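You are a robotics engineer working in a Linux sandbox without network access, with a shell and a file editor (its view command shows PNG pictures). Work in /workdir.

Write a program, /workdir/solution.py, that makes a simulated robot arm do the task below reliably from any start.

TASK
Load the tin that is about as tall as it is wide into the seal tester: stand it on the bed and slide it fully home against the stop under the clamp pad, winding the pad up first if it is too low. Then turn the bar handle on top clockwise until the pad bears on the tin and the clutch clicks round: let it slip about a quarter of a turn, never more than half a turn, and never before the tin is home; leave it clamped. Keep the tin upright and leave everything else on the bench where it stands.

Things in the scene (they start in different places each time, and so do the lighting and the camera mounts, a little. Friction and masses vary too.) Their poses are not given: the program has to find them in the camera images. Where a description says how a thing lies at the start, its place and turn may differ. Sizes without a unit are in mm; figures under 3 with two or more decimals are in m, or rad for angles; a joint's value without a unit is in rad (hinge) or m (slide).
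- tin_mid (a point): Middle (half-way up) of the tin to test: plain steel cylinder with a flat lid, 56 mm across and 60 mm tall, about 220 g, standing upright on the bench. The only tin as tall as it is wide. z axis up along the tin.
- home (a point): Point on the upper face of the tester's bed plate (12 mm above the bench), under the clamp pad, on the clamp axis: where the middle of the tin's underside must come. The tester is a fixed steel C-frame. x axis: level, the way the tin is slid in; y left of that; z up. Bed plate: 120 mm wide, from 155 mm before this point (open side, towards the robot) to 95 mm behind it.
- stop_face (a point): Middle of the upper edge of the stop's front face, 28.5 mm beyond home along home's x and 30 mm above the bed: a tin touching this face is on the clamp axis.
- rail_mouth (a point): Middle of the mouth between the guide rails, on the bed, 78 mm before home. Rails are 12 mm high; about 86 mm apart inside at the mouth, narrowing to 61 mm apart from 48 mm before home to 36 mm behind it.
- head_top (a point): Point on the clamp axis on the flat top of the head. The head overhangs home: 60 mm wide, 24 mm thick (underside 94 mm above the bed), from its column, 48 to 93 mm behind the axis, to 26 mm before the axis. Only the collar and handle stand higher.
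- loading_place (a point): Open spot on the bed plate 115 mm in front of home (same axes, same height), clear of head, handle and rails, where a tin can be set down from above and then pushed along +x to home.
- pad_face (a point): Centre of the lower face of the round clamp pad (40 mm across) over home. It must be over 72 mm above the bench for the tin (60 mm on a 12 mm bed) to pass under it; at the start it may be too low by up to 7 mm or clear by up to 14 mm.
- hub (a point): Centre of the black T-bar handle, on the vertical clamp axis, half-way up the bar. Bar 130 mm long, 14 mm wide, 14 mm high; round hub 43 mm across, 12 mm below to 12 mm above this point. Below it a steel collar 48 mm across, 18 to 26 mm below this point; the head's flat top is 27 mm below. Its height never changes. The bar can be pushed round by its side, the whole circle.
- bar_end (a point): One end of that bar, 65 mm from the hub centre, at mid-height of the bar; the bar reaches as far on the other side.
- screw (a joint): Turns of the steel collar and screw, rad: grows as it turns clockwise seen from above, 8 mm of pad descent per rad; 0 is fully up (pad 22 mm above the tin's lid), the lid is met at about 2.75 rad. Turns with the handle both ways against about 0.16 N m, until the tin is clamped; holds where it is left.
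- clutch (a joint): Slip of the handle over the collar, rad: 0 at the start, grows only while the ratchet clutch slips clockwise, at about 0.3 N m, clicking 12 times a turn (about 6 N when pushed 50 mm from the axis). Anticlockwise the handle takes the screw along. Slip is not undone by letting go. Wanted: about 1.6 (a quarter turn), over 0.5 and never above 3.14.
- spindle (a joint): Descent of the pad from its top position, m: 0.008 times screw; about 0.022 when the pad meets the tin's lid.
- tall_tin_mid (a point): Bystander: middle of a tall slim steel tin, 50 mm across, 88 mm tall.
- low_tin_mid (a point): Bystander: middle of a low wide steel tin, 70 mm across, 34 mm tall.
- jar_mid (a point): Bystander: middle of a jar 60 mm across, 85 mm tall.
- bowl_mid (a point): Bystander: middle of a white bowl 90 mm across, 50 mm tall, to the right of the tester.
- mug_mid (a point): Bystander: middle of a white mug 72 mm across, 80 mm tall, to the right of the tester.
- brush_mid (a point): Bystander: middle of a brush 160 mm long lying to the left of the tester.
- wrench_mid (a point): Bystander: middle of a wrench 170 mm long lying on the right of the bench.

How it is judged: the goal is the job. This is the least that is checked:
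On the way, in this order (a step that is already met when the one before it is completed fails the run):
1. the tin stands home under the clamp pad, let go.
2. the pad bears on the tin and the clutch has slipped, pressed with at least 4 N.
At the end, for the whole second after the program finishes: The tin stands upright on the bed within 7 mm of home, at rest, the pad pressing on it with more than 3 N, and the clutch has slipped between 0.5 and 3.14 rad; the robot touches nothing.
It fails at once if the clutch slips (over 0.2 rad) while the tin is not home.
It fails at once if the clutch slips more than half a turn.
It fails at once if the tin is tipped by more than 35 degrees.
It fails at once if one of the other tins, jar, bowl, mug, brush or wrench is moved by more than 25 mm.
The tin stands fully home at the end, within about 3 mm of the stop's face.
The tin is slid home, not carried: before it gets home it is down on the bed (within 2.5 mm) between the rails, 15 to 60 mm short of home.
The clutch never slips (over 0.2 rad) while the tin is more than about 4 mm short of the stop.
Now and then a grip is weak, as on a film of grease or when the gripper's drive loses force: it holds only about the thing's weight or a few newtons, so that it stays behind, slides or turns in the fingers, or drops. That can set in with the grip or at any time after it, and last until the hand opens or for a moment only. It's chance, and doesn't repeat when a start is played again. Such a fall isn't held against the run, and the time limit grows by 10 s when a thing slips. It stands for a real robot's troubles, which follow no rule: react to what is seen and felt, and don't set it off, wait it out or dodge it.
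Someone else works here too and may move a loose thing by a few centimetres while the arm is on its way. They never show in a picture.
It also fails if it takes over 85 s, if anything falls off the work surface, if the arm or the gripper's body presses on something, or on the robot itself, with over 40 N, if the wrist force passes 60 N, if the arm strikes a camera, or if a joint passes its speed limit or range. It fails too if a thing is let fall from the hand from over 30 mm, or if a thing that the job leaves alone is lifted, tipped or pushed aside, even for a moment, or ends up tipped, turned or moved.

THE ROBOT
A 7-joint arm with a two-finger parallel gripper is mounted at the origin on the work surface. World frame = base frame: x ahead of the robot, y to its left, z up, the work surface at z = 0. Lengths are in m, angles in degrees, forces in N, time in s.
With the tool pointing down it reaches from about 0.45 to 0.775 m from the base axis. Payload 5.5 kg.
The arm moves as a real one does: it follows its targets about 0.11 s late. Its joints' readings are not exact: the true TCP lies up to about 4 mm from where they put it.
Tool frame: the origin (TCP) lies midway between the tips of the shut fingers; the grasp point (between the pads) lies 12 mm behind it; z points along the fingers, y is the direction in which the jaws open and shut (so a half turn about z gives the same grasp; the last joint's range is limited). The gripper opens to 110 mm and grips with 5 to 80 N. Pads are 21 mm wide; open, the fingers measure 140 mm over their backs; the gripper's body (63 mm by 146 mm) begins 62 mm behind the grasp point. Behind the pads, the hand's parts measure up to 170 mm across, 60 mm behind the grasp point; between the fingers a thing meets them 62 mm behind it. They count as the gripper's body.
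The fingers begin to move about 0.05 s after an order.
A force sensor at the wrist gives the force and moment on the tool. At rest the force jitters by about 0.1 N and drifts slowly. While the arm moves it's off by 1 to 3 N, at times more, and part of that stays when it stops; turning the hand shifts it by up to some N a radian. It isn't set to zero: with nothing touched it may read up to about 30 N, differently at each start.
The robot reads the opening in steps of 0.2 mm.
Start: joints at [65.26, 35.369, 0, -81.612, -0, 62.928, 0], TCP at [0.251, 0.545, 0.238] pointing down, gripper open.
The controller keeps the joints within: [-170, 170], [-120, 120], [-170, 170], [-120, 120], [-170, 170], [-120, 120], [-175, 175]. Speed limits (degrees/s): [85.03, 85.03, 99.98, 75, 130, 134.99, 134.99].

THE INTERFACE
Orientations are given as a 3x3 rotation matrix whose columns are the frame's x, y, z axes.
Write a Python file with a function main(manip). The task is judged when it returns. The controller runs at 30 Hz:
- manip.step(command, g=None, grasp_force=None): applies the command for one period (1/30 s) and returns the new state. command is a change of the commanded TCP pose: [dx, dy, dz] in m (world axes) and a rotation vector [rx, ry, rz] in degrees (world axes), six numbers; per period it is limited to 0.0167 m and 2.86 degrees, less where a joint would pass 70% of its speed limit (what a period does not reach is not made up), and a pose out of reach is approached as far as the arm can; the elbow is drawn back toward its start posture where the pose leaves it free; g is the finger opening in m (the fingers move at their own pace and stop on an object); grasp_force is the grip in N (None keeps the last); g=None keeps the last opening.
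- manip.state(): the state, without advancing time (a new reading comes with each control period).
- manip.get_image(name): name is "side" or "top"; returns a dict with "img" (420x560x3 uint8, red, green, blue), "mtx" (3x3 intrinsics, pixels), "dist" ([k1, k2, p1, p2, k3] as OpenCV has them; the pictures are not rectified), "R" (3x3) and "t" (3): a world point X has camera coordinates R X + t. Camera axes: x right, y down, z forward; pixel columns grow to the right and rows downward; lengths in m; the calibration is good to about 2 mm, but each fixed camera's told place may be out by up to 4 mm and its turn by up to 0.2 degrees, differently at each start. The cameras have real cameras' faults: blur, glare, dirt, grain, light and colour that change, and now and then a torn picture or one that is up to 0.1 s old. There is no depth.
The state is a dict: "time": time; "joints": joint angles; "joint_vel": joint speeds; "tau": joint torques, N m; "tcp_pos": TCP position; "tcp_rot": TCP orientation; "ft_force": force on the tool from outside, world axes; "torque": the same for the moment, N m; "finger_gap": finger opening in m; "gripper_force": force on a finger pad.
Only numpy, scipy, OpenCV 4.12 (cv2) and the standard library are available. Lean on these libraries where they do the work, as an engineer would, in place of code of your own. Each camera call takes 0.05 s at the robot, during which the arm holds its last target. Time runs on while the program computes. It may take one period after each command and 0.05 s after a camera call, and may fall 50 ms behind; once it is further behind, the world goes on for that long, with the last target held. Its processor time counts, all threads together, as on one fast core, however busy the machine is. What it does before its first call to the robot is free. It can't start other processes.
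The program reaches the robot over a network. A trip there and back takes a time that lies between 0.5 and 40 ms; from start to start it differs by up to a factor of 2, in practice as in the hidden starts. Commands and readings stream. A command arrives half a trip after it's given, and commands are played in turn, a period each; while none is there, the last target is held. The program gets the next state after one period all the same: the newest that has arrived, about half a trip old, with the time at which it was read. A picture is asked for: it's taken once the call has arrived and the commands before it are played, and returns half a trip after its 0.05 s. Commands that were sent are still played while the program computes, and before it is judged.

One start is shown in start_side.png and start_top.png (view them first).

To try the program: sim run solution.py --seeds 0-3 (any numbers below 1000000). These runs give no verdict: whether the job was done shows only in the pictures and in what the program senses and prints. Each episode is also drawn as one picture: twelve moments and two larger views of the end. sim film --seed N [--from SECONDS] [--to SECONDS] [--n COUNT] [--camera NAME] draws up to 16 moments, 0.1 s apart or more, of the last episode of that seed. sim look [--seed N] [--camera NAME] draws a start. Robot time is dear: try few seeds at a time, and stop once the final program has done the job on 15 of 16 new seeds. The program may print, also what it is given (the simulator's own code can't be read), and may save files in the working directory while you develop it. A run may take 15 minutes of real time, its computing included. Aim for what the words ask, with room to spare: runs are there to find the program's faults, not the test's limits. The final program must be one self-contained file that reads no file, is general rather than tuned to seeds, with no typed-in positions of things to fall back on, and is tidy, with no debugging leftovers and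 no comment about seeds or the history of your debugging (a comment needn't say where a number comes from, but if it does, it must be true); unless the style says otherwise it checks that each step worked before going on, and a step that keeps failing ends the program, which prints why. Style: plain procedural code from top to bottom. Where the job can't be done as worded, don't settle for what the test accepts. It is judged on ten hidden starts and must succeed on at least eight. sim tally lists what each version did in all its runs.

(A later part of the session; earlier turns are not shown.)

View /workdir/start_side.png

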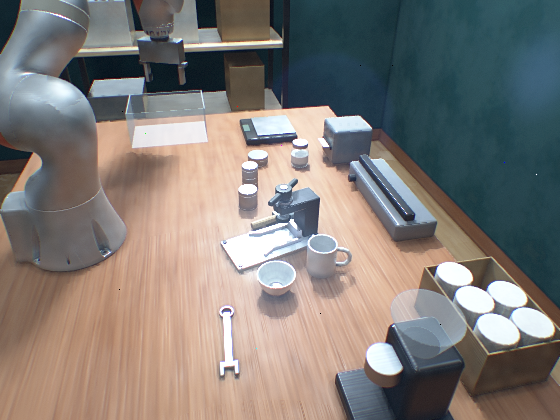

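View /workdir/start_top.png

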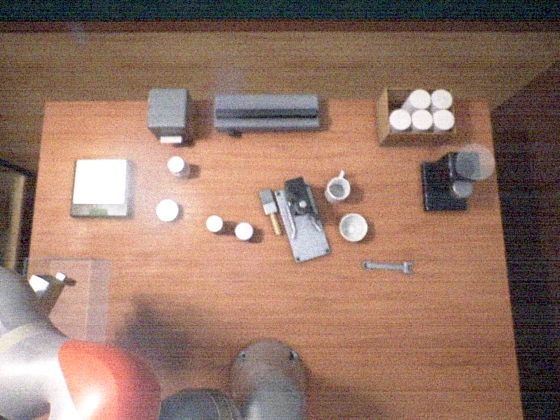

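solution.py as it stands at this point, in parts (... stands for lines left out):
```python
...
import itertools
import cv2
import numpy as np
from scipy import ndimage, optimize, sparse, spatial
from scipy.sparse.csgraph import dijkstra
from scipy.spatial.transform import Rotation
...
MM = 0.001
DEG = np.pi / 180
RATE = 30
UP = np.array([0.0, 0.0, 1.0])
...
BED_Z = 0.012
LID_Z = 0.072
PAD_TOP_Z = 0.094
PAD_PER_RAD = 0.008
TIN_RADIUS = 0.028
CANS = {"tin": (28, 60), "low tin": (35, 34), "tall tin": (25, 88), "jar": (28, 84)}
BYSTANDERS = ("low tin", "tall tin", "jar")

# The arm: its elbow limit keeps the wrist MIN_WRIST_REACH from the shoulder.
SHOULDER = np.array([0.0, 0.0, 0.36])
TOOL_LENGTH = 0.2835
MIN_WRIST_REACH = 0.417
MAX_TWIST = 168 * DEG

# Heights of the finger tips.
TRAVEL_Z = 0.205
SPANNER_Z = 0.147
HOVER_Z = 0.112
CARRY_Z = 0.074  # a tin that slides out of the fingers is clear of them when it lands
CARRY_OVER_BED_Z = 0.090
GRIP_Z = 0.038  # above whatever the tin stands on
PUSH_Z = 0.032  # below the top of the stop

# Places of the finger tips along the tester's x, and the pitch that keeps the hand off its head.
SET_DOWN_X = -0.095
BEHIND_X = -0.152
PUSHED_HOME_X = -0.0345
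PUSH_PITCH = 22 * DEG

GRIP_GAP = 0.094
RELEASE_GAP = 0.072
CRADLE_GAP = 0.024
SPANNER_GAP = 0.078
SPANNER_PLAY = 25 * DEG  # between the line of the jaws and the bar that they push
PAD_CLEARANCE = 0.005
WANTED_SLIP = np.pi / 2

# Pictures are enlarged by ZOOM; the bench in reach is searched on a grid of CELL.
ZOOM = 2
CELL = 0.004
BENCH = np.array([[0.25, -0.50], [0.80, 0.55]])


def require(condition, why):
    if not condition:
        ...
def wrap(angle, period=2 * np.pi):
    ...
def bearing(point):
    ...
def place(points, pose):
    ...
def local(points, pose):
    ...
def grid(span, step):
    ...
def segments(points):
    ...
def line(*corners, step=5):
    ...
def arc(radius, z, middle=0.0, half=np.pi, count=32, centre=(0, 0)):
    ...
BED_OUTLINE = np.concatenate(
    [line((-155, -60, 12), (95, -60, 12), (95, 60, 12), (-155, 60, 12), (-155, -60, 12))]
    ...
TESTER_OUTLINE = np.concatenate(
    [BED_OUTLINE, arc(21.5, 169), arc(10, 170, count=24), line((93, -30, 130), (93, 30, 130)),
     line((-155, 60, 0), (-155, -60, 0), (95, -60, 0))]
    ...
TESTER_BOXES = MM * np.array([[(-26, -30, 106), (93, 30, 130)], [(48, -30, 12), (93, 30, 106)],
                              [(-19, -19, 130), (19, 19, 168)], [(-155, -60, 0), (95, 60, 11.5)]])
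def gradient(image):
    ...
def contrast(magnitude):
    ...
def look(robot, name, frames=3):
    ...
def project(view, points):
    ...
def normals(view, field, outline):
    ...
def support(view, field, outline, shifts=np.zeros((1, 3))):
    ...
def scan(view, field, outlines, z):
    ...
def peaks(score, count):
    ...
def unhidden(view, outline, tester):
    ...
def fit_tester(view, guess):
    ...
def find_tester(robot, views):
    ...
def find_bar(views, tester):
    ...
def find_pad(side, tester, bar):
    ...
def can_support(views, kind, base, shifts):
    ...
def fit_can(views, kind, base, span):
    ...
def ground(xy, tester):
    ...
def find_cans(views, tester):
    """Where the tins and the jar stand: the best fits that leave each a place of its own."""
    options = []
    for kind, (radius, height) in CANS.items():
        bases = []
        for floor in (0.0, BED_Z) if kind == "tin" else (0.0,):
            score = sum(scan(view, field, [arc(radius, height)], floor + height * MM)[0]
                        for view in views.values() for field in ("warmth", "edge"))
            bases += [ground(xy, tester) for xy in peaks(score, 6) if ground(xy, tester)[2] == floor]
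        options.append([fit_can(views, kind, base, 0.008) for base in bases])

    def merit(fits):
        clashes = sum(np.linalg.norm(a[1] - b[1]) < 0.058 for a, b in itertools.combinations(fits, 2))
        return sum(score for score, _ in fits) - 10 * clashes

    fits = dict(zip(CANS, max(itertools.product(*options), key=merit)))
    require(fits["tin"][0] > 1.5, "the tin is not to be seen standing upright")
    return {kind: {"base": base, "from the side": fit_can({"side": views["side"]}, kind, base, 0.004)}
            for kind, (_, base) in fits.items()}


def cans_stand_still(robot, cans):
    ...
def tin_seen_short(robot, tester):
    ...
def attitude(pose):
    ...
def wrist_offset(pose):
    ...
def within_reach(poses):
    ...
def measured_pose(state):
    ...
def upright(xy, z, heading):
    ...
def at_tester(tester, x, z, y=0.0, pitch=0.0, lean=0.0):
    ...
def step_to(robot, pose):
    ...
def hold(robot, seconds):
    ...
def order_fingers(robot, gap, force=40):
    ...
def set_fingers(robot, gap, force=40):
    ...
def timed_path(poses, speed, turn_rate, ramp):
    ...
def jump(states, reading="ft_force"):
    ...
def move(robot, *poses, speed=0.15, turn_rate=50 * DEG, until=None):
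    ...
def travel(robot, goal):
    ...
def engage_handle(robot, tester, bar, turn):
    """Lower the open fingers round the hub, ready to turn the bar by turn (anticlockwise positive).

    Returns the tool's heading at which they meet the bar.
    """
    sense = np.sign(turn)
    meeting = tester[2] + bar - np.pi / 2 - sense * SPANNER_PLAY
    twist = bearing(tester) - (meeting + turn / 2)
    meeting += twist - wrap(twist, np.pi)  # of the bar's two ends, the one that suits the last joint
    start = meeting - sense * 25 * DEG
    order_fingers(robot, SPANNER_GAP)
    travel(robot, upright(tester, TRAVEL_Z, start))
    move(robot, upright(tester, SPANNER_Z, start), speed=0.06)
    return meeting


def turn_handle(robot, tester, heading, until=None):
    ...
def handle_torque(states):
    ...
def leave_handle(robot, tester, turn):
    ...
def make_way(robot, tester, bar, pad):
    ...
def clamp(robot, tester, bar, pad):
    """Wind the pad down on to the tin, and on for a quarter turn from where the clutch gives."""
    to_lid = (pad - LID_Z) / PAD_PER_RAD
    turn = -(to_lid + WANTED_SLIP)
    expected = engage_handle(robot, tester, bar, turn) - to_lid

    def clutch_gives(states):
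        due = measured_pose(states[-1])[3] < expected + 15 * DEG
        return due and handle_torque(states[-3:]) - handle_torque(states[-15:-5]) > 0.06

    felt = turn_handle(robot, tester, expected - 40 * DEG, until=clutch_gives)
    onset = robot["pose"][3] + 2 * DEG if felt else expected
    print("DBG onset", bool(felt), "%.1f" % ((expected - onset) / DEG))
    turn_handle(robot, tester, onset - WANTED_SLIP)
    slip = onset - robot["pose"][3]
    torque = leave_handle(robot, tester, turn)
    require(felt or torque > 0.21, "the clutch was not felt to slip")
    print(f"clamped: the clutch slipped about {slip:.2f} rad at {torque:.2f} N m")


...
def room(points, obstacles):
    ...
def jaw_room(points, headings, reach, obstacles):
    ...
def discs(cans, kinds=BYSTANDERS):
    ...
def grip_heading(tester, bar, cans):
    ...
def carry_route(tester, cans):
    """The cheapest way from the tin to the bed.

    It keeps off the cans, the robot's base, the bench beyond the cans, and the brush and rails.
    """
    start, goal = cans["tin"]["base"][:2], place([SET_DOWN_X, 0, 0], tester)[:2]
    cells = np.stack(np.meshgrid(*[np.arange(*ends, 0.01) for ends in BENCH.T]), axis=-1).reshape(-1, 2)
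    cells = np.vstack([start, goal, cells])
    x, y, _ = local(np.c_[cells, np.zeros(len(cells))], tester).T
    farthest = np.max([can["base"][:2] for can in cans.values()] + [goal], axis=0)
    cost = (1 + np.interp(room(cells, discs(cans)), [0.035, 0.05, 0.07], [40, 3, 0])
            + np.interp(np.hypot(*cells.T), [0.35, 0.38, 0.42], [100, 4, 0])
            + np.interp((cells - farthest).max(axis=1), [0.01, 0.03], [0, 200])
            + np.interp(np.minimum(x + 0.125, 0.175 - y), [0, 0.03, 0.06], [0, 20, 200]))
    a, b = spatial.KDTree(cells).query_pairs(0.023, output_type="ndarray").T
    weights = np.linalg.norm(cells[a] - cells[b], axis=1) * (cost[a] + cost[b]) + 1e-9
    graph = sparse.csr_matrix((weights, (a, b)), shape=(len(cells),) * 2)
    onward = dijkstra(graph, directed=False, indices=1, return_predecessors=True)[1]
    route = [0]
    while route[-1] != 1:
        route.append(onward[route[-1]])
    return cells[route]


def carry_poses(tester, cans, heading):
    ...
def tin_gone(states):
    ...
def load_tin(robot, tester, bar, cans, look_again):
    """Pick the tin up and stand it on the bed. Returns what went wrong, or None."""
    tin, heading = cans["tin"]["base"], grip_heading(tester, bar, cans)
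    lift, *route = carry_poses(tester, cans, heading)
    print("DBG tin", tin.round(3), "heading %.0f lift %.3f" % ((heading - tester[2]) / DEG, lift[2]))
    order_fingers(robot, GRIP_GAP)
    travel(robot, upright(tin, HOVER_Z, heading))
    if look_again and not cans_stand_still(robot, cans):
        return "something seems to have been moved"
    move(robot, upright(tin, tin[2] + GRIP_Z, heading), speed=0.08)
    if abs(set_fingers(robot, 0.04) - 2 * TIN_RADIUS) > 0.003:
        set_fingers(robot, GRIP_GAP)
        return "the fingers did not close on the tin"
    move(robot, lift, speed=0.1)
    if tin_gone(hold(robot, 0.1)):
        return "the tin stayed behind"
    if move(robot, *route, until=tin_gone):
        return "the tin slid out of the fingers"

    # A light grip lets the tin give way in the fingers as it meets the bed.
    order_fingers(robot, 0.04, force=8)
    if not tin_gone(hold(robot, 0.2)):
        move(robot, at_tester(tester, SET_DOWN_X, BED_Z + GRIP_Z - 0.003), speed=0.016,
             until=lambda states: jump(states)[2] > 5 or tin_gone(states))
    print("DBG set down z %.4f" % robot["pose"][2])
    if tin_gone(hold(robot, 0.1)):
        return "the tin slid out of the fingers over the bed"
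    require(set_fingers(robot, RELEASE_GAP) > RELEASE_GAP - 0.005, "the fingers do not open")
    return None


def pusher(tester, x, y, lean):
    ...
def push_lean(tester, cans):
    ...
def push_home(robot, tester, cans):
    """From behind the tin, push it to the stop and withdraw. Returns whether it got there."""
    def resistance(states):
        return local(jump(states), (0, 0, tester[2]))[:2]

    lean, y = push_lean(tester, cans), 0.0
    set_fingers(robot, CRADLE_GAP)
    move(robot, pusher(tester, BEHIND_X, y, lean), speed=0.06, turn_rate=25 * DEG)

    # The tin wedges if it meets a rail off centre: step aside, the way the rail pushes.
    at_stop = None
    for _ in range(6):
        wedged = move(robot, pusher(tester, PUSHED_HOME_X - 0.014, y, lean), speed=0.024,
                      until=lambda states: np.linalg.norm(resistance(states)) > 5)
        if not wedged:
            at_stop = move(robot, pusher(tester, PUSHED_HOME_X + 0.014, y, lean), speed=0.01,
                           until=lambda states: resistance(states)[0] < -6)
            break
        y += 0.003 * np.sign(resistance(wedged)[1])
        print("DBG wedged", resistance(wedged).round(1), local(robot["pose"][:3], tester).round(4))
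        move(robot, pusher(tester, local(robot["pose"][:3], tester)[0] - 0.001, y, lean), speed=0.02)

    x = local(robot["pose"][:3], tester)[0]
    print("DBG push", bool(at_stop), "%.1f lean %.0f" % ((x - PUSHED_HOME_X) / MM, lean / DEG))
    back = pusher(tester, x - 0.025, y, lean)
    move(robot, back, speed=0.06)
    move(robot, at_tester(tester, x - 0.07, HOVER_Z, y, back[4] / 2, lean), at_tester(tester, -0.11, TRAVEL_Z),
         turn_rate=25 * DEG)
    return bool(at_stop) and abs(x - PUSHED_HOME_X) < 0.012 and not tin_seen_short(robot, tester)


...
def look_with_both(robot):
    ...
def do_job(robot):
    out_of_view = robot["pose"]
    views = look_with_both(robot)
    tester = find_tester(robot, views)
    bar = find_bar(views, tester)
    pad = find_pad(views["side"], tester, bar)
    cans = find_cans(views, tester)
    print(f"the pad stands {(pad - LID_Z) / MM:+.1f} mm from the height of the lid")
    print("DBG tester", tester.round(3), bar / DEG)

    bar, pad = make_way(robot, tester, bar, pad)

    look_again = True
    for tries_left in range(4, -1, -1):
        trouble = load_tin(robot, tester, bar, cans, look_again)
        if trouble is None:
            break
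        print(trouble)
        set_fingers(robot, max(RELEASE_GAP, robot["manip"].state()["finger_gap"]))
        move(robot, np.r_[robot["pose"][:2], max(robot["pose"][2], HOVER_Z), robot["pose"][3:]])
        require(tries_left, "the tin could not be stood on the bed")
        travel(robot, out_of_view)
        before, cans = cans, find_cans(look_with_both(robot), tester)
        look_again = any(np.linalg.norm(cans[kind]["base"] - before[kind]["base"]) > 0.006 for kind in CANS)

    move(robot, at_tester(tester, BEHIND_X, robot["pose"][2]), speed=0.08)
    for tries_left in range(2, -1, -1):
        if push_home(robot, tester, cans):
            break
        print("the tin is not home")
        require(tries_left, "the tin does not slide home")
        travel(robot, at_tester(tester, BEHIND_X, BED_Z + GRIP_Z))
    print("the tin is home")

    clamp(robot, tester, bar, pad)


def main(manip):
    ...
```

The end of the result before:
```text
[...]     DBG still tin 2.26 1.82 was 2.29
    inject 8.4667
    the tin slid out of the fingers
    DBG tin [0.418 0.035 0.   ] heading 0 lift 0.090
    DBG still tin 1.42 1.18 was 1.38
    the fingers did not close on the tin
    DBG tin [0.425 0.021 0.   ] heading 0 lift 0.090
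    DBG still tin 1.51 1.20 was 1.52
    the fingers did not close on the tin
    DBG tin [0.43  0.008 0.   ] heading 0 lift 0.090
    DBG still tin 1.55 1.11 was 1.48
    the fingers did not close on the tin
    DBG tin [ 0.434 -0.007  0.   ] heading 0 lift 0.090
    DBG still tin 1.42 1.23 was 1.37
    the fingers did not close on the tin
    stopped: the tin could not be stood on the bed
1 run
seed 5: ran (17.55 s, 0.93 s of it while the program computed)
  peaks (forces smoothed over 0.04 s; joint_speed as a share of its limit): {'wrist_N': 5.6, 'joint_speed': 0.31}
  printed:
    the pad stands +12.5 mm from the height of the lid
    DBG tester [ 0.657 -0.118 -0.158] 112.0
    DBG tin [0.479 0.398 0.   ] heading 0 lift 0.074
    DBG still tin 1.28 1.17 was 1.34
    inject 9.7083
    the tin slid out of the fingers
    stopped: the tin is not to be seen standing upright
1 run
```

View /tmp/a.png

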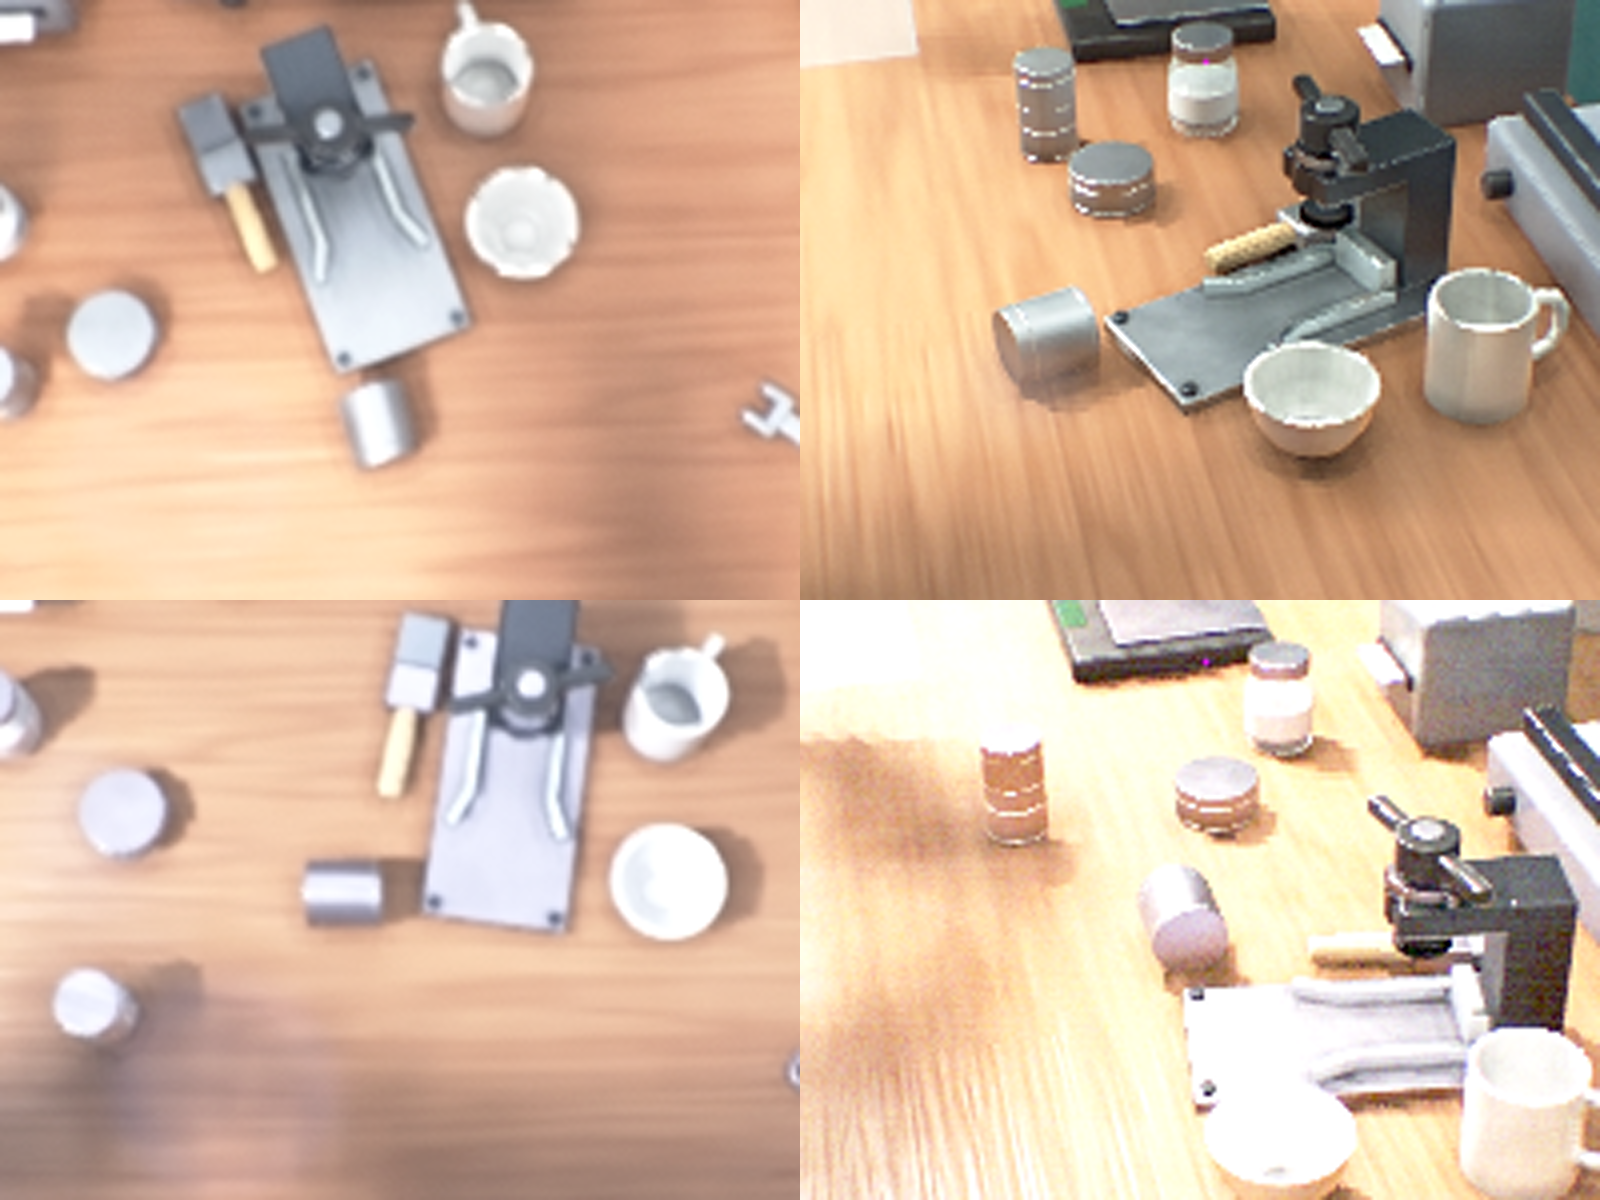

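```bash
cd /workdir; python3 - <<'E'
import re
s=open('solution.py').read()
def rep(a,b):
    global s
    assert s.count(a)>=1,a
    s=s.replace(a,b)
def cut(a,b,new):
    global s
    i=s.index(a); j=s.index(b,i); s=s[:i]+new+s[j:]
s=re.sub(r'.*print\("DBG.*\n','',s)
rep('CARRY_OVER_BED_Z = 0.090','CARRY_OVER_BED_Z = 0.086')
rep('MAX_TWIST = 168','MAX_TWIST = 170')
rep('PAD_CLEARANCE = 0.005\n','SPANNER_RUN_UP = 35 * DEG\nPAD_CLEARANCE = 0.005\n')
rep('WANTED_SLIP = np.pi / 2\n','WANTED_SLIP = np.pi / 2\n\nMOVED = "something on the bench seems to have been moved"\n')
rep('return "something seems to have been moved"','return MOVED')
cut('    twist = bearing(tester) - (meeting','    order_fingers(robot, SPANNER_GAP)','''    twist = bearing(tester) - (meeting + (turn - sense * SPANNER_RUN_UP) / 2)
    meeting += twist - wrap(twist, np.pi)  # the half turn that centres the stroke in the last joint's range
    start = meeting - sense * SPANNER_RUN_UP
    require(abs(bearing(tester) - start) < MAX_TWIST, "the last joint cannot turn far enough to take the handle")
''')
rep('''        look_again = any(np.linalg.norm(cans[kind]["base"] - before[kind]["base"]) > 0.006 for kind in CANS)
''','''        shift = max(np.linalg.norm(cans[kind]["base"] - before[kind]["base"]) for kind in CANS)
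        look_again = trouble != MOVED or shift > 0.006  # a false alarm would only come again
''')
rep('''    print(f"clamped: the clutch slipped about {slip:.2f} rad at {torque:.2f} N m")''','''    print(f"clamped: the clutch slipped about {slip:.2f} rad at {torque:.2f} N m; it gave",
          f"{(expected - onset) / DEG:+.0f} degrees from where expected" if felt else "unnoticed")''')
rep('''    back = pusher(tester, x - 0.025, y, lean)''','''    print(f"the push ended {(x - PUSHED_HOME_X) / MM:+.1f} mm from the stop as seen, {y / MM:+.0f} mm to the left")
    back = pusher(tester, x - 0.025, y, lean)''')
rep('''    return {kind: {"base": base, "from the side"''','''    return {kind: {"base": base, "from the side"''')
rep('''    x, y, _ = local(np.c_[cells, np.zeros(len(cells))], tester).T''','''    x, y, _ = local(np.c_[cells, np.zeros(len(cells))], tester).T''')
rep('(0, 0, tester[2]))[:2]\n\n    lean, y','(0, 0, tester[2]))[:2]\n\n    lean, y')
rep("PUSH_Z = 0.032  # below the top of the stop","PUSH_Z = 0.032  # low on the tin, so that it slides rather than tips")
open('solution.py','w').write(s)
E
awk 'length>120{print FILENAME": "FNR}' solution.py; cat solution.py
```

```text
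"""Load the tin into the seal tester and clamp it.

Things are found by fitting their outlines to the edges in both cameras. The tin is carried low,
stood on the bed and pushed home, cradled between the finger tips. The handle is turned with the
open fingers as a spanner, so that the arm's last joint feels when the clutch gives.

Lengths are in m and angles in rad, except that outlines are drawn in mm. A tool pose is
(x, y, z, heading, pitch, lean): at zero pitch and lean the tool points down and the jaws open
across the heading; pitch lays the wrist back from the heading, lean lays it to the left.
A tester pose is (x, y, heading) of home.
"""
import itertools

import cv2
import numpy as np
from scipy import ndimage, optimize, sparse, spatial
from scipy.sparse.csgraph import dijkstra
from scipy.spatial.transform import Rotation

cv2.setNumThreads(1)

MM = 0.001
DEG = np.pi / 180
RATE = 30
UP = np.array([0.0, 0.0, 1.0])

# The tester and the cans (radius and height in mm).
BED_Z = 0.012
LID_Z = 0.072
PAD_TOP_Z = 0.094
PAD_PER_RAD = 0.008
TIN_RADIUS = 0.028
CANS = {"tin": (28, 60), "low tin": (35, 34), "tall tin": (25, 88), "jar": (28, 84)}
BYSTANDERS = ("low tin", "tall tin", "jar")

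# The arm: its elbow limit keeps the wrist MIN_WRIST_REACH from the shoulder.
SHOULDER = np.array([0.0, 0.0, 0.36])
TOOL_LENGTH = 0.2835
MIN_WRIST_REACH = 0.417
MAX_TWIST = 170 * DEG

# Heights of the finger tips.
TRAVEL_Z = 0.205
SPANNER_Z = 0.147
HOVER_Z = 0.112
CARRY_Z = 0.074  # a tin that slides out of the fingers is clear of them when it lands
CARRY_OVER_BED_Z = 0.086
GRIP_Z = 0.038  # above whatever the tin stands on
PUSH_Z = 0.032  # low on the tin, so that it slides rather than tips

# Places of the finger tips along the tester's x, and the pitch that keeps the hand off its head.
SET_DOWN_X = -0.095
BEHIND_X = -0.152
PUSHED_HOME_X = -0.0345
PUSH_PITCH = 22 * DEG

GRIP_GAP = 0.094
RELEASE_GAP = 0.072
CRADLE_GAP = 0.024
SPANNER_GAP = 0.078
SPANNER_PLAY = 25 * DEG  # between the line of the jaws and the bar that they push
SPANNER_RUN_UP = 35 * DEG
PAD_CLEARANCE = 0.005
WANTED_SLIP = np.pi / 2

MOVED = "something on the bench seems to have been moved"

# Pictures are enlarged by ZOOM; the bench in reach is searched on a grid of CELL.
ZOOM = 2
CELL = 0.004
BENCH = np.array([[0.25, -0.50], [0.80, 0.55]])


def require(condition, why):
    if not condition:
        raise RuntimeError(why)


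# ---------------------------------------------------------------- geometry

def wrap(angle, period=2 * np.pi):
    return (angle + period / 2) % period - period / 2


def bearing(point):
    return np.arctan2(point[1], point[0])


def place(points, pose):
    """Points given in the level frame (x, y, heading), in world coordinates."""
    return np.asarray(points) @ Rotation.from_rotvec(pose[2] * UP).as_matrix().T + [*pose[:2], 0]


def local(points, pose):
    return place(np.asarray(points) - [*pose[:2], 0], (0, 0, -pose[2]))


def grid(span, step):
    a = np.arange(-span, span + step / 2, step)
    return np.stack(np.meshgrid(a, a, [0.0]), axis=-1).reshape(-1, 3)


def segments(points):
    return np.stack([points[:-1], points[1:]], axis=1) * MM


def line(*corners, step=5):
    """An outline through the corners. Outlines run anticlockwise round a thing as it is seen."""
    return np.concatenate([segments(np.linspace(a, b, 2 + int(np.linalg.norm(np.subtract(b, a)) / step)))
                           for a, b in zip(corners, corners[1:])])


def arc(radius, z, middle=0.0, half=np.pi, count=32, centre=(0, 0)):
    a = np.linspace(middle - half, middle + half, count + 1)
    return segments(np.c_[centre[0] + radius * np.cos(a), centre[1] + radius * np.sin(a), np.full(count + 1, z)])


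BED_OUTLINE = np.concatenate(
    [line((-155, -60, 12), (95, -60, 12), (95, 60, 12), (-155, 60, 12), (-155, -60, 12))]
    + [arc(6, 14, count=10, centre=bolt) for bolt in itertools.product((-143, 83), (-48, 48))])
TESTER_OUTLINE = np.concatenate(
    [BED_OUTLINE, arc(21.5, 169), arc(10, 170, count=24), line((93, -30, 130), (93, 30, 130)),
     line((-155, 60, 0), (-155, -60, 0), (95, -60, 0))]
    + [line((0, y, 130), (93, y, 130), (93, y, 12), (48, y, 12), (48, y, 106), (0, y, 106)) for y in (-30, 30)])
TESTER_BOXES = MM * np.array([[(-26, -30, 106), (93, 30, 130)], [(48, -30, 12), (93, 30, 106)],
                              [(-19, -19, 130), (19, 19, 168)], [(-155, -60, 0), (95, 60, 11.5)]])


# ---------------------------------------------------------------- seeing

def gradient(image):
    return cv2.Sobel(image, -1, 1, 0, scale=1 / 8), cv2.Sobel(image, -1, 0, 1, scale=1 / 8)


def contrast(magnitude):
    """What to divide a gradient by, so that faint and strong edges count much alike."""
    return magnitude + 1.5 * cv2.blur(magnitude, (31, 31)) + 0.002


def look(robot, name, frames=3):
    """A camera's projection and three fields of edge directions, from the median of some pictures.

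    "light" points from dark to bright, "warmth" from grey to the colour of wood, and "edge"
    holds edges of either kind and sign, as doubled angles.
    """
    shots = [robot["manip"].get_image(name) for _ in range(frames)]
    cam = shots[0]
    image = np.sort([shot["img"] for shot in shots], axis=0)[frames // 2].astype(np.float32)
    mtx = np.diag([ZOOM, ZOOM, 1.0]) @ cam["mtx"]
    size = (image.shape[1] * ZOOM, image.shape[0] * ZOOM)
    maps = cv2.initUndistortRectifyMap(cam["mtx"], cam["dist"], None, mtx, size, cv2.CV_32FC1)
    image = cv2.GaussianBlur(cv2.remap(image, *maps, cv2.INTER_CUBIC), (0, 0), 1.0)
    red, green, blue = cv2.split(cv2.log(np.maximum(image, 0) + 25))
    lx, ly = gradient((red + green + blue) / 3)
    wx, wy = gradient(cv2.GaussianBlur(red - blue, (0, 0), 1.0))
    xx, yy, xy = lx * lx + wx * wx, ly * ly + wy * wy, lx * ly + wx * wy
    both = np.sqrt(xx + yy) + 1e-6
    edge, light, warmth = both * contrast(both), contrast(cv2.magnitude(lx, ly)), contrast(cv2.magnitude(wx, wy))
    mtx[:2, 2] += robot["picture shift"][name]
    return {"P": mtx @ np.c_[cam["R"], cam["t"]], "eye": -cam["R"].T @ cam["t"],
            "edge": cv2.merge([(xx - yy) / edge, 2 * xy / edge]),
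            "light": cv2.merge([lx / light, ly / light]), "warmth": cv2.merge([wx / warmth, wy / warmth])}


def project(view, points):
    points = np.asarray(points, float)
    return cv2.perspectiveTransform(points.reshape(-1, 1, 3), view["P"]).reshape(*points.shape[:-1], 2)


def normals(view, field, outline):
    """What the field holds along the outline where the outline fits, divided by its length."""
    along = np.diff(project(view, outline), axis=1)[:, 0]
    angle = np.arctan2(along[:, 0], -along[:, 1]) * (2 if field == "edge" else 1)
    return np.float32(np.c_[np.cos(angle), np.sin(angle)] / len(angle))


def support(view, field, outline, shifts=np.zeros((1, 3))):
    """How well the outline lies on the field's edges (0: not at all), for each small shift of it."""
    points = outline.mean(axis=1)
    middle = points.mean(axis=0)
    moves = np.float32(project(view, middle + shifts) - project(view, middle))
    samples = cv2.remap(view[field], np.float32(project(view, points)) + moves[:, None], None, cv2.INTER_LINEAR)
    return np.einsum("snk,nk->s", samples, normals(view, field, outline))


def scan(view, field, outlines, z):
    """The support of each level outline at height z, for every cell of the bench."""
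    to_picture = view["P"] @ [[CELL, 0, BENCH[0, 0]], [0, CELL, BENCH[0, 1]], [0, 0, z], [0, 0, 1]]
    size = tuple(((BENCH[1] - BENCH[0]) / CELL).astype(int))
    plan = cv2.warpPerspective(cv2.GaussianBlur(view[field], (5, 5), 1.2), to_picture, size,
                               flags=cv2.INTER_LINEAR | cv2.WARP_INVERSE_MAP)
    scores = []
    for outline in outlines:
        cells = np.round(outline.mean(axis=1)[:, 1::-1] / CELL).astype(int)
        half = np.abs(cells).max()
        kernel = np.zeros((2 * half + 1, 2 * half + 1, 2), np.float32)
        np.add.at(kernel, tuple(cells.T + half), normals(view, field, outline + [*BENCH.mean(axis=0), 0]))
        scores.append(sum(cv2.filter2D(plan[..., k], -1, kernel[..., k], borderType=cv2.BORDER_CONSTANT)
                          for k in (0, 1)))
    return np.array(scores)


def peaks(score, count):
    """The places on the bench of a scan's highest peaks."""
    rows, cols = np.nonzero(score == ndimage.maximum_filter(score, 13))
    best = np.argsort(-score[rows, cols])[:count]
    return BENCH[0] + CELL * np.c_[cols[best], rows[best]]


def unhidden(view, outline, tester):
    """The part of an outline, given in the tester's frame, that the tester does not hide."""
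    points = outline.mean(axis=1)[:, None, None]
    crossings = (TESTER_BOXES - points) / (local(view["eye"], tester) - points)
    enter, leave = crossings.min(axis=2).max(axis=2), crossings.max(axis=2).min(axis=2)
    return outline[~(leave > np.maximum(enter, 0) + 0.002).any(axis=1)]


def fit_tester(view, guess):
    outline = unhidden(view, TESTER_OUTLINE, guess)
    shifts, turns = grid(0.018, 0.002), np.linspace(-3, 3, 5) * DEG
    scores = np.array([support(view, "edge", place(outline, guess + turn * UP), shifts) for turn in turns])
    turn, shift = np.unravel_index(scores.argmax(), scores.shape)
    start = guess + shifts[shift] + turns[turn] * UP
    simplex = start + np.vstack([np.zeros(3), np.diag([0.001, 0.001, 0.01])])
    fit = optimize.minimize(lambda pose: -support(view, "edge", place(outline, pose))[0], start, method="Nelder-Mead",
                            options={"initial_simplex": simplex, "xatol": 1e-4, "fatol": 1e-3})
    return -fit.fun, fit.x


def find_tester(robot, views):
    """The tester's pose. Both cameras are shifted so that they agree on it from now on."""
    headings = np.arange(-60, 61, 3) * DEG
    scores = scan(views["top"], "edge", [place(BED_OUTLINE, (0, 0, heading)) for heading in headings], BED_Z)
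    best = scores.max(axis=(1, 2)).argmax()
    top_score, top = fit_tester(views["top"], np.r_[peaks(scores[best], 1)[0], headings[best]])
    side_score, side = fit_tester(views["side"], top)
    require(top_score + side_score > 0.45, "the tester is not to be seen")
    tester = top + np.array([0.45, 0.2, 0.3]) * (side - top)  # the side camera is poor at depth
    for name, seen in (("top", top), ("side", side)):
        view = views[name]
        shift = project(view, [*seen[:2], LID_Z]) - project(view, [*tester[:2], LID_Z])
        view["P"][:2] += np.outer(shift, view["P"][2])
        robot["picture shift"][name] += shift
    return tester


def find_bar(views, tester):
    """The bar's direction in the tester's frame, between 0 and pi."""
    angles = np.arange(0, 180, 2) * DEG
    scores = np.zeros(len(angles))
    for (i, angle), view in itertools.product(enumerate(angles), views.values()):
        pose, hub = tester + angle * UP, 157 * UP
        across = np.cross(local(view["eye"], pose) - hub * MM, [1, 0, 0])
        across *= 7.5 / np.linalg.norm(across)
        arm = np.array([(x, 0, 0) + side * across for x, side in ((27, -1), (65, -1), (65, 1), (27, 1))])
        outline = place(np.concatenate([line(*hub + arm, step=3), line(*hub - arm, step=3)]), pose)
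        scores[i] += support(view, "edge", outline)[0] + support(view, "light", outline)[0]
    require(scores.max() > 0.25, "the handle is not to be seen")
    return angles[scores.argmax()]


def find_pad(side, tester, bar):
    """The height of the pad's face, from its dark lower rim.

    Until the clutch slips the bar lies along the bed at every half turn of the screw, so its
    direction tells the rim from other edges near it.
    """
    home = np.array([*tester[:2], 0])
    heights = np.arange(0.060, PAD_TOP_Z, 0.0005)
    rim = arc(20, 2.5, bearing(side["eye"] - home), 1.5, 20) + home
    seen = support(side, "light", rim, np.outer(heights, UP))
    misfit = wrap((PAD_TOP_Z - heights) / PAD_PER_RAD + bar, np.pi) * PAD_PER_RAD
    return heights[np.argmax(seen + 0.4 * np.exp(-(misfit / 0.003) ** 2))]


def can_support(views, kind, base, shifts):
    """Support for a can standing on the point base: its grey lid, and its wall from the side."""
    radius, height = CANS[kind]
    lid = arc(radius, height) + base
    score = sum(support(view, field, lid, shifts) for view in views.values() for field in ("warmth", "edge"))
    facing = bearing(views["side"]["eye"] - base)
    flanks = [line(*[(radius * np.cos(a), radius * np.sin(a), z) for z in (2, height - 2)])
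              for a in (facing - np.pi / 2, facing + np.pi / 2)]
    wall = np.concatenate(flanks + [arc(radius, 1, facing, 1.4, 14)]) + base
    return score + 2 * support(views["side"], "edge", wall, shifts)


def fit_can(views, kind, base, span):
    for shifts in (grid(span, 0.002), grid(0.002, 0.0005)):
        scores = can_support(views, kind, base, shifts)
        base = base + shifts[scores.argmax()]
    return scores.max(), base


def ground(xy, tester):
    """The point at xy on the bench, or on the bed where that lies over it."""
    x, y, _ = local([*xy, 0], tester)
    return np.array([*xy, BED_Z if -0.155 < x < 0.095 and abs(y) < 0.06 else 0.0])


def find_cans(views, tester):
    """Where the tins and the jar stand: the best fits that leave each a place of its own."""
    options = []
    for kind, (radius, height) in CANS.items():
        bases = []
        for floor in (0.0, BED_Z) if kind == "tin" else (0.0,):
            score = sum(scan(view, field, [arc(radius, height)], floor + height * MM)[0]
                        for view in views.values() for field in ("warmth", "edge"))
            bases += [ground(xy, tester) for xy in peaks(score, 6) if ground(xy, tester)[2] == floor]
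        options.append([fit_can(views, kind, base, 0.008) for base in bases])

    def merit(fits):
        clashes = sum(np.linalg.norm(a[1] - b[1]) < 0.058 for a, b in itertools.combinations(fits, 2))
        return sum(score for score, _ in fits) - 10 * clashes

    fits = dict(zip(CANS, max(itertools.product(*options), key=merit)))
    require(fits["tin"][0] > 1.5, "the tin is not to be seen standing upright")
    return {kind: {"base": base, "from the side": fit_can({"side": views["side"]}, kind, base, 0.004)}
            for kind, (_, base) in fits.items()}


def cans_stand_still(robot, cans):
    """Whether the side camera still sees the cans where it saw them.

    The hand may hide a bystander, which therefore counts as moved only if it is seen elsewhere.
    """
    views, shifts = {"side": look(robot, "side")}, grid(0.05, 0.002)
    near = np.linalg.norm(shifts, axis=1) < 0.007
    for kind, can in cans.items():
        before, base = can["from the side"]
        scores = can_support(views, kind, base, shifts)
        here, elsewhere = scores[near].max(), scores[~near].max()
        if kind == "tin" and here < max(elsewhere, 0.75 * before):
            return False
        if elsewhere > max(here + 0.3, 0.85 * before):
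            return False
    return True
< truncated lines 338-425 >
...e()]
        path = timed_path([robot["pose"], *poses], speed, turn_rate, 0.3)
        for pose in [*path, *[path[-1]] * 5]:
            states.append(step_to(robot, pose))
            met = until is not None and until(states)
            if met or np.linalg.norm(jump(states)) > 20:
                for back in timed_path([pose, measured_pose(states[-1])], 0.2, 60 * DEG, 0):
                    step_to(robot, back)
                hold(robot, 0.25)
                require(met, "the hand ran into something")
                return states
        if np.all(np.abs(measured_pose(states[-1]) - path[-1]) < [0.002] * 3 + [1.5 * DEG] * 3):
            return None
        hold(robot, 0.2)
        robot["pose"], poses = measured_pose(robot["manip"].state()), poses[-1:]
    raise RuntimeError("the arm does not get to where it is sent")


def travel(robot, goal):
    """Rise, swing round the base above everything on the bench, and come down to the goal."""
    start = robot["pose"]
    poses = np.linspace(start, goal, 12)
    angles = np.linspace(bearing(start), bearing(goal), 12)
    radii = np.linspace(np.hypot(*start[:2]), np.hypot(*goal[:2]), 12)
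    poses[:, :3] = np.c_[radii * np.cos(angles), radii * np.sin(angles), np.maximum(poses[:, 2], TRAVEL_Z)]
    move(robot, *poses, np.r_[goal[:2], max(goal[2], HOVER_Z), goal[3:]], speed=0.3, turn_rate=55 * DEG)
    if goal[2] < HOVER_Z:
        move(robot, goal, speed=0.08)


# ---------------------------------------------------------------- the handle

def engage_handle(robot, tester, bar, turn):
    """Lower the open fingers round the hub, ready to turn the bar by turn (anticlockwise positive).

    Returns the tool's heading at which they meet the bar.
    """
    sense = np.sign(turn)
    meeting = tester[2] + bar - np.pi / 2 - sense * SPANNER_PLAY
    twist = bearing(tester) - (meeting + (turn - sense * SPANNER_RUN_UP) / 2)
    meeting += twist - wrap(twist, np.pi)  # the half turn that centres the stroke in the last joint's range
    start = meeting - sense * SPANNER_RUN_UP
    require(abs(bearing(tester) - start) < MAX_TWIST, "the last joint cannot turn far enough to take the handle")
    order_fingers(robot, SPANNER_GAP)
    travel(robot, upright(tester, TRAVEL_Z, start))
    move(robot, upright(tester, SPANNER_Z, start), speed=0.06)
    return meeting


def turn_handle(robot, tester, heading, until=None):
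    heading = bearing(tester) + np.clip(heading - bearing(tester), -MAX_TWIST, MAX_TWIST)
    return move(robot, upright(tester, SPANNER_Z, heading), turn_rate=40 * DEG, until=until)


def handle_torque(states):
    """The last joint's torque, clockwise from above. Unlike the wrist sensor's, its zero stays put."""
    return np.median([state["tau"][6] for state in states])


def leave_handle(robot, tester, turn):
    """Back off from the bar and rise; returns the torque with which the fingers had pressed on it."""
    pressing = handle_torque(hold(robot, 0.25)[2:])
    heading = robot["pose"][3] - np.sign(turn) * 15 * DEG
    turn_handle(robot, tester, heading)
    free = handle_torque(hold(robot, 0.25)[2:])
    move(robot, upright(tester, TRAVEL_Z, heading))
    return np.sign(turn) * (free - pressing)


def make_way(robot, tester, bar, pad):
    """If the pad is too low for the tin, or the bar in the hand's way, wind until neither is.

    Returns the bar's direction and the pad's height.
    """
    if pad >= LID_Z + PAD_CLEARANCE and abs(bar - np.pi / 2) < 33 * DEG:
        return bar, pad
    turns = np.arange(-89.5, 180) * DEG
    pads = pad + turns * PAD_PER_RAD
    turns = turns[(pads > LID_Z + PAD_CLEARANCE) & (pads < PAD_TOP_Z - 0.004)]
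    turn = turns[np.abs(np.cos(bar + turns)).argmin()]
    meeting = engage_handle(robot, tester, bar, turn)
    jammed = turn_handle(robot, tester, meeting + turn, until=lambda states: abs(jump(states, "torque")[2]) > 0.7)
    torque = leave_handle(robot, tester, turn)
    require(not jammed, "the handle jammed while winding")
    require(torque > 0.05, "the fingers did not feel the handle while winding")
    print(f"wound the pad by {turn * PAD_PER_RAD / MM:+.1f} mm")
    return (bar + turn) % np.pi, pad + turn * PAD_PER_RAD


def clamp(robot, tester, bar, pad):
    """Wind the pad down on to the tin, and on for a quarter turn from where the clutch gives."""
    to_lid = (pad - LID_Z) / PAD_PER_RAD
    turn = -(to_lid + WANTED_SLIP)
    expected = engage_handle(robot, tester, bar, turn) - to_lid

    def clutch_gives(states):
        due = measured_pose(states[-1])[3] < expected + 15 * DEG
        return due and handle_torque(states[-3:]) - handle_torque(states[-15:-5]) > 0.06

    felt = turn_handle(robot, tester, expected - 40 * DEG, until=clutch_gives)
    onset = robot["pose"][3] + 2 * DEG if felt else expected
    turn_handle(robot, tester, onset - WANTED_SLIP)
    slip = onset - robot["pose"][3]
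    torque = leave_handle(robot, tester, turn)
    require(felt or torque > 0.21, "the clutch was not felt to slip")
    print(f"clamped: the clutch slipped about {slip:.2f} rad at {torque:.2f} N m; it gave",
          f"{(expected - onset) / DEG:+.0f} degrees from where expected" if felt else "unnoticed")


# ---------------------------------------------------------------- the tin

def room(points, obstacles):
    """The distance from each point to the nearest of the obstacles (x, y, radius)."""
    return (spatial.distance.cdist(points[:, :2], obstacles[:, :2]) - obstacles[:, 2]).min(axis=1)


def jaw_room(points, headings, reach, obstacles):
    """The same for the nearer of two spots that lie reach to either side along the jaws."""
    side = reach * np.c_[-np.sin(headings), np.cos(headings)]
    return np.minimum(room(points[:, :2] + side, obstacles), room(points[:, :2] - side, obstacles))


def discs(cans, kinds=BYSTANDERS):
    """The cans' footprints, a little enlarged because the jar is wider than its lid."""
    return np.array([[*cans[kind]["base"][:2], (CANS[kind][0] + 3) * MM] for kind in kinds])


def grip_heading(tester, bar, cans):
    """The heading nearest the tester's that keeps the fingers off the cans and the hand off the tester."""
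    turns = np.arange(-90, 91, 5) * DEG
    headings, tin = tester[2] + turns, cans["tin"]["base"][None]
    parts = [(0, 0, 0.040), (0.06, 0, 0.045)] + [(r * np.cos(bar), r * np.sin(bar), 0.012) for r in (-0.058, 0.058)]
    fingers = jaw_room(tin, headings, GRIP_GAP / 2 + 0.008, discs(cans)) - 0.013
    body = jaw_room(tin, headings, 0.055, place(parts, tester)) - 0.035
    return headings[np.argmax(np.minimum(np.minimum(fingers, body), 0.025) - 0.005 * np.abs(turns))]


def carry_route(tester, cans):
    """The cheapest way from the tin to the bed.

    It keeps off the cans, the robot's base, the bench beyond the cans, and the brush and rails.
    """
    start, goal = cans["tin"]["base"][:2], place([SET_DOWN_X, 0, 0], tester)[:2]
    cells = np.stack(np.meshgrid(*[np.arange(*ends, 0.01) for ends in BENCH.T]), axis=-1).reshape(-1, 2)
    cells = np.vstack([start, goal, cells])
    x, y, _ = local(np.c_[cells, np.zeros(len(cells))], tester).T
    farthest = np.max([can["base"][:2] for can in cans.values()] + [goal], axis=0)
    cost = (1 + np.interp(room(cells, discs(cans)), [0.035, 0.05, 0.07], [40, 3, 0])
            + np.interp(np.hypot(*cells.T), [0.35, 0.38, 0.42], [100, 4, 0])
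            + np.interp((cells - farthest).max(axis=1), [0.01, 0.03], [0, 200])
            + np.interp(np.minimum(x + 0.125, 0.175 - y), [0, 0.03, 0.06], [0, 20, 200]))
    a, b = spatial.KDTree(cells).query_pairs(0.023, output_type="ndarray").T
    weights = np.linalg.norm(cells[a] - cells[b], axis=1) * (cost[a] + cost[b]) + 1e-9
    graph = sparse.csr_matrix((weights, (a, b)), shape=(len(cells),) * 2)
    onward = dijkstra(graph, directed=False, indices=1, return_predecessors=True)[1]
    route = [0]
    while route[-1] != 1:
        route.append(onward[route[-1]])
    return cells[route]


def carry_poses(tester, cans, heading):
    """Poses along that route: low, but over the top of any can that is too near."""
    route = carry_route(tester, cans)
    headings = np.interp(np.linspace(0, 1, len(route)), [0.15, 0.6], [heading, tester[2]])
    x, y, _ = local(np.c_[route, np.zeros(len(route))], tester).T
    heights = np.where((x > -0.185) & (y < 0.09), CARRY_OVER_BED_Z, CARRY_Z)
    for kind in BYSTANDERS:
        disc, height = discs(cans, [kind]), CANS[kind][1] * MM
        free = room(route, disc) - TIN_RADIUS
        if height > CARRY_Z - 0.01:
            free = np.minimum(free, jaw_room(route, headings, TIN_RADIUS + 0.008, disc) - 0.013)
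        heights = np.maximum(heights, (free < 0.010) * (height + GRIP_Z + 0.018))
    heights = ndimage.maximum_filter1d(heights, 7)
    poses = [upright(*pose) for pose in zip(route, heights, headings)]
    return poses + [at_tester(tester, SET_DOWN_X, CARRY_OVER_BED_Z)]


def tin_gone(states):
    return states[-1]["finger_gap"] < 2 * TIN_RADIUS - 0.005


def load_tin(robot, tester, bar, cans, look_again):
    """Pick the tin up and stand it on the bed. Returns what went wrong, or None."""
    tin, heading = cans["tin"]["base"], grip_heading(tester, bar, cans)
    lift, *route = carry_poses(tester, cans, heading)
    order_fingers(robot, GRIP_GAP)
    travel(robot, upright(tin, HOVER_Z, heading))
    if look_again and not cans_stand_still(robot, cans):
        return MOVED
    move(robot, upright(tin, tin[2] + GRIP_Z, heading), speed=0.08)
    if abs(set_fingers(robot, 0.04) - 2 * TIN_RADIUS) > 0.003:
        set_fingers(robot, GRIP_GAP)
        return "the fingers did not close on the tin"
    move(robot, lift, speed=0.1)
    if tin_gone(hold(robot, 0.1)):
        return "the tin stayed behind"
    if move(robot, *route, until=tin_gone):
        return "the tin slid out of the fingers"

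    # A light grip lets the tin give way in the fingers as it meets the bed.
    order_fingers(robot, 0.04, force=8)
    if not tin_gone(hold(robot, 0.2)):
        move(robot, at_tester(tester, SET_DOWN_X, BED_Z + GRIP_Z - 0.003), speed=0.016,
             until=lambda states: jump(states)[2] > 5 or tin_gone(states))
    if tin_gone(hold(robot, 0.1)):
        return "the tin slid out of the fingers over the bed"
    require(set_fingers(robot, RELEASE_GAP) > RELEASE_GAP - 0.005, "the fingers do not open")
    return None


def pusher(tester, x, y, lean):
    """The pose with the finger tips at (x, y) on the bed: pitched back more as they near the head."""
    pitch = np.interp(x, [BEHIND_X, PUSHED_HOME_X - 0.014], [0, PUSH_PITCH])
    return at_tester(tester, x, PUSH_Z + 0.02 * abs(np.sin(lean)), y, pitch, lean)


def push_lean(tester, cans):
    """The least sideways lean that leaves the arm room to pitch the hand clear of the head.

    To the right the bowl limits it, to the left any can that the hand's low corner would meet.
    """
    most = 35 * DEG
    for kind in BYSTANDERS:
        x, y, _ = local(cans[kind]["base"], tester)
        if -0.22 < x < 0.02 and y < 0.16:
            most = min(most, np.interp(CANS[kind][1], [34, 88], [35, 8]) * DEG)
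    leans = np.array(sorted(np.arange(-15 * DEG, most, DEG), key=abs))
    poses = np.array([pusher(tester, PUSHED_HOME_X, 0, lean) for lean in leans])
    pitches = within_reach(poses)[:, 4]
    best = np.argmax(np.minimum(pitches, PUSH_PITCH - 1.5 * DEG))
    require(pitches[best] > PUSH_PITCH - 3.5 * DEG, "the tester is too near the robot to push the tin home")
    return leans[best]


def push_home(robot, tester, cans):
    """From behind the tin, push it to the stop and withdraw. Returns whether it got there."""
    def resistance(states):
        return local(jump(states), (0, 0, tester[2]))[:2]

    lean, y = push_lean(tester, cans), 0.0
    set_fingers(robot, CRADLE_GAP)
    move(robot, pusher(tester, BEHIND_X, y, lean), speed=0.06, turn_rate=25 * DEG)

    # The tin wedges if it meets a rail off centre: step aside, the way the rail pushes.
    at_stop = None
    for _ in range(6):
        wedged = move(robot, pusher(tester, PUSHED_HOME_X - 0.014, y, lean), speed=0.024,
                      until=lambda states: np.linalg.norm(resistance(states)) > 5)
        if not wedged:
            at_stop = move(robot, pusher(tester, PUSHED_HOME_X + 0.014, y, lean), speed=0.01,
                           until=lambda states: resistance(states)[0] < -6)
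            break
        y += 0.003 * np.sign(resistance(wedged)[1])
        move(robot, pusher(tester, local(robot["pose"][:3], tester)[0] - 0.001, y, lean), speed=0.02)

    x = local(robot["pose"][:3], tester)[0]
    print(f"the push ended {(x - PUSHED_HOME_X) / MM:+.1f} mm from the stop as seen, {y / MM:+.0f} mm to the left")
    back = pusher(tester, x - 0.025, y, lean)
    move(robot, back, speed=0.06)
    move(robot, at_tester(tester, x - 0.07, HOVER_Z, y, back[4] / 2, lean), at_tester(tester, -0.11, TRAVEL_Z),
         turn_rate=25 * DEG)
    return bool(at_stop) and abs(x - PUSHED_HOME_X) < 0.012 and not tin_seen_short(robot, tester)


# ---------------------------------------------------------------- the job

def look_with_both(robot):
    return {name: look(robot, name, frames=5) for name in ("top", "side")}


def do_job(robot):
    out_of_view = robot["pose"]
    views = look_with_both(robot)
    tester = find_tester(robot, views)
    bar = find_bar(views, tester)
    pad = find_pad(views["side"], tester, bar)
    cans = find_cans(views, tester)
    print(f"the pad stands {(pad - LID_Z) / MM:+.1f} mm from the height of the lid")

    bar, pad = make_way(robot, tester, bar, pad)

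    look_again = True
    for tries_left in range(4, -1, -1):
        trouble = load_tin(robot, tester, bar, cans, look_again)
        if trouble is None:
            break
        print(trouble)
        set_fingers(robot, max(RELEASE_GAP, robot["manip"].state()["finger_gap"]))
        move(robot, np.r_[robot["pose"][:2], max(robot["pose"][2], HOVER_Z), robot["pose"][3:]])
        require(tries_left, "the tin could not be stood on the bed")
        travel(robot, out_of_view)
        before, cans = cans, find_cans(look_with_both(robot), tester)
        shift = max(np.linalg.norm(cans[kind]["base"] - before[kind]["base"]) for kind in CANS)
        look_again = trouble != MOVED or shift > 0.006  # a false alarm would only come again

    move(robot, at_tester(tester, BEHIND_X, robot["pose"][2]), speed=0.08)
    for tries_left in range(2, -1, -1):
        if push_home(robot, tester, cans):
            break
        print("the tin is not home")
        require(tries_left, "the tin does not slide home")
        travel(robot, at_tester(tester, BEHIND_X, BED_Z + GRIP_Z))
    print("the tin is home")

    clamp(robot, tester, bar, pad)


def main(manip):
    robot = {"manip": manip, "pose": measured_pose(manip.state()),
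             "picture shift": {"top": np.zeros(2), "side": np.zeros(2)}}
    try:
        do_job(robot)
    except RuntimeError as error:
        print("stopped:", error)
```

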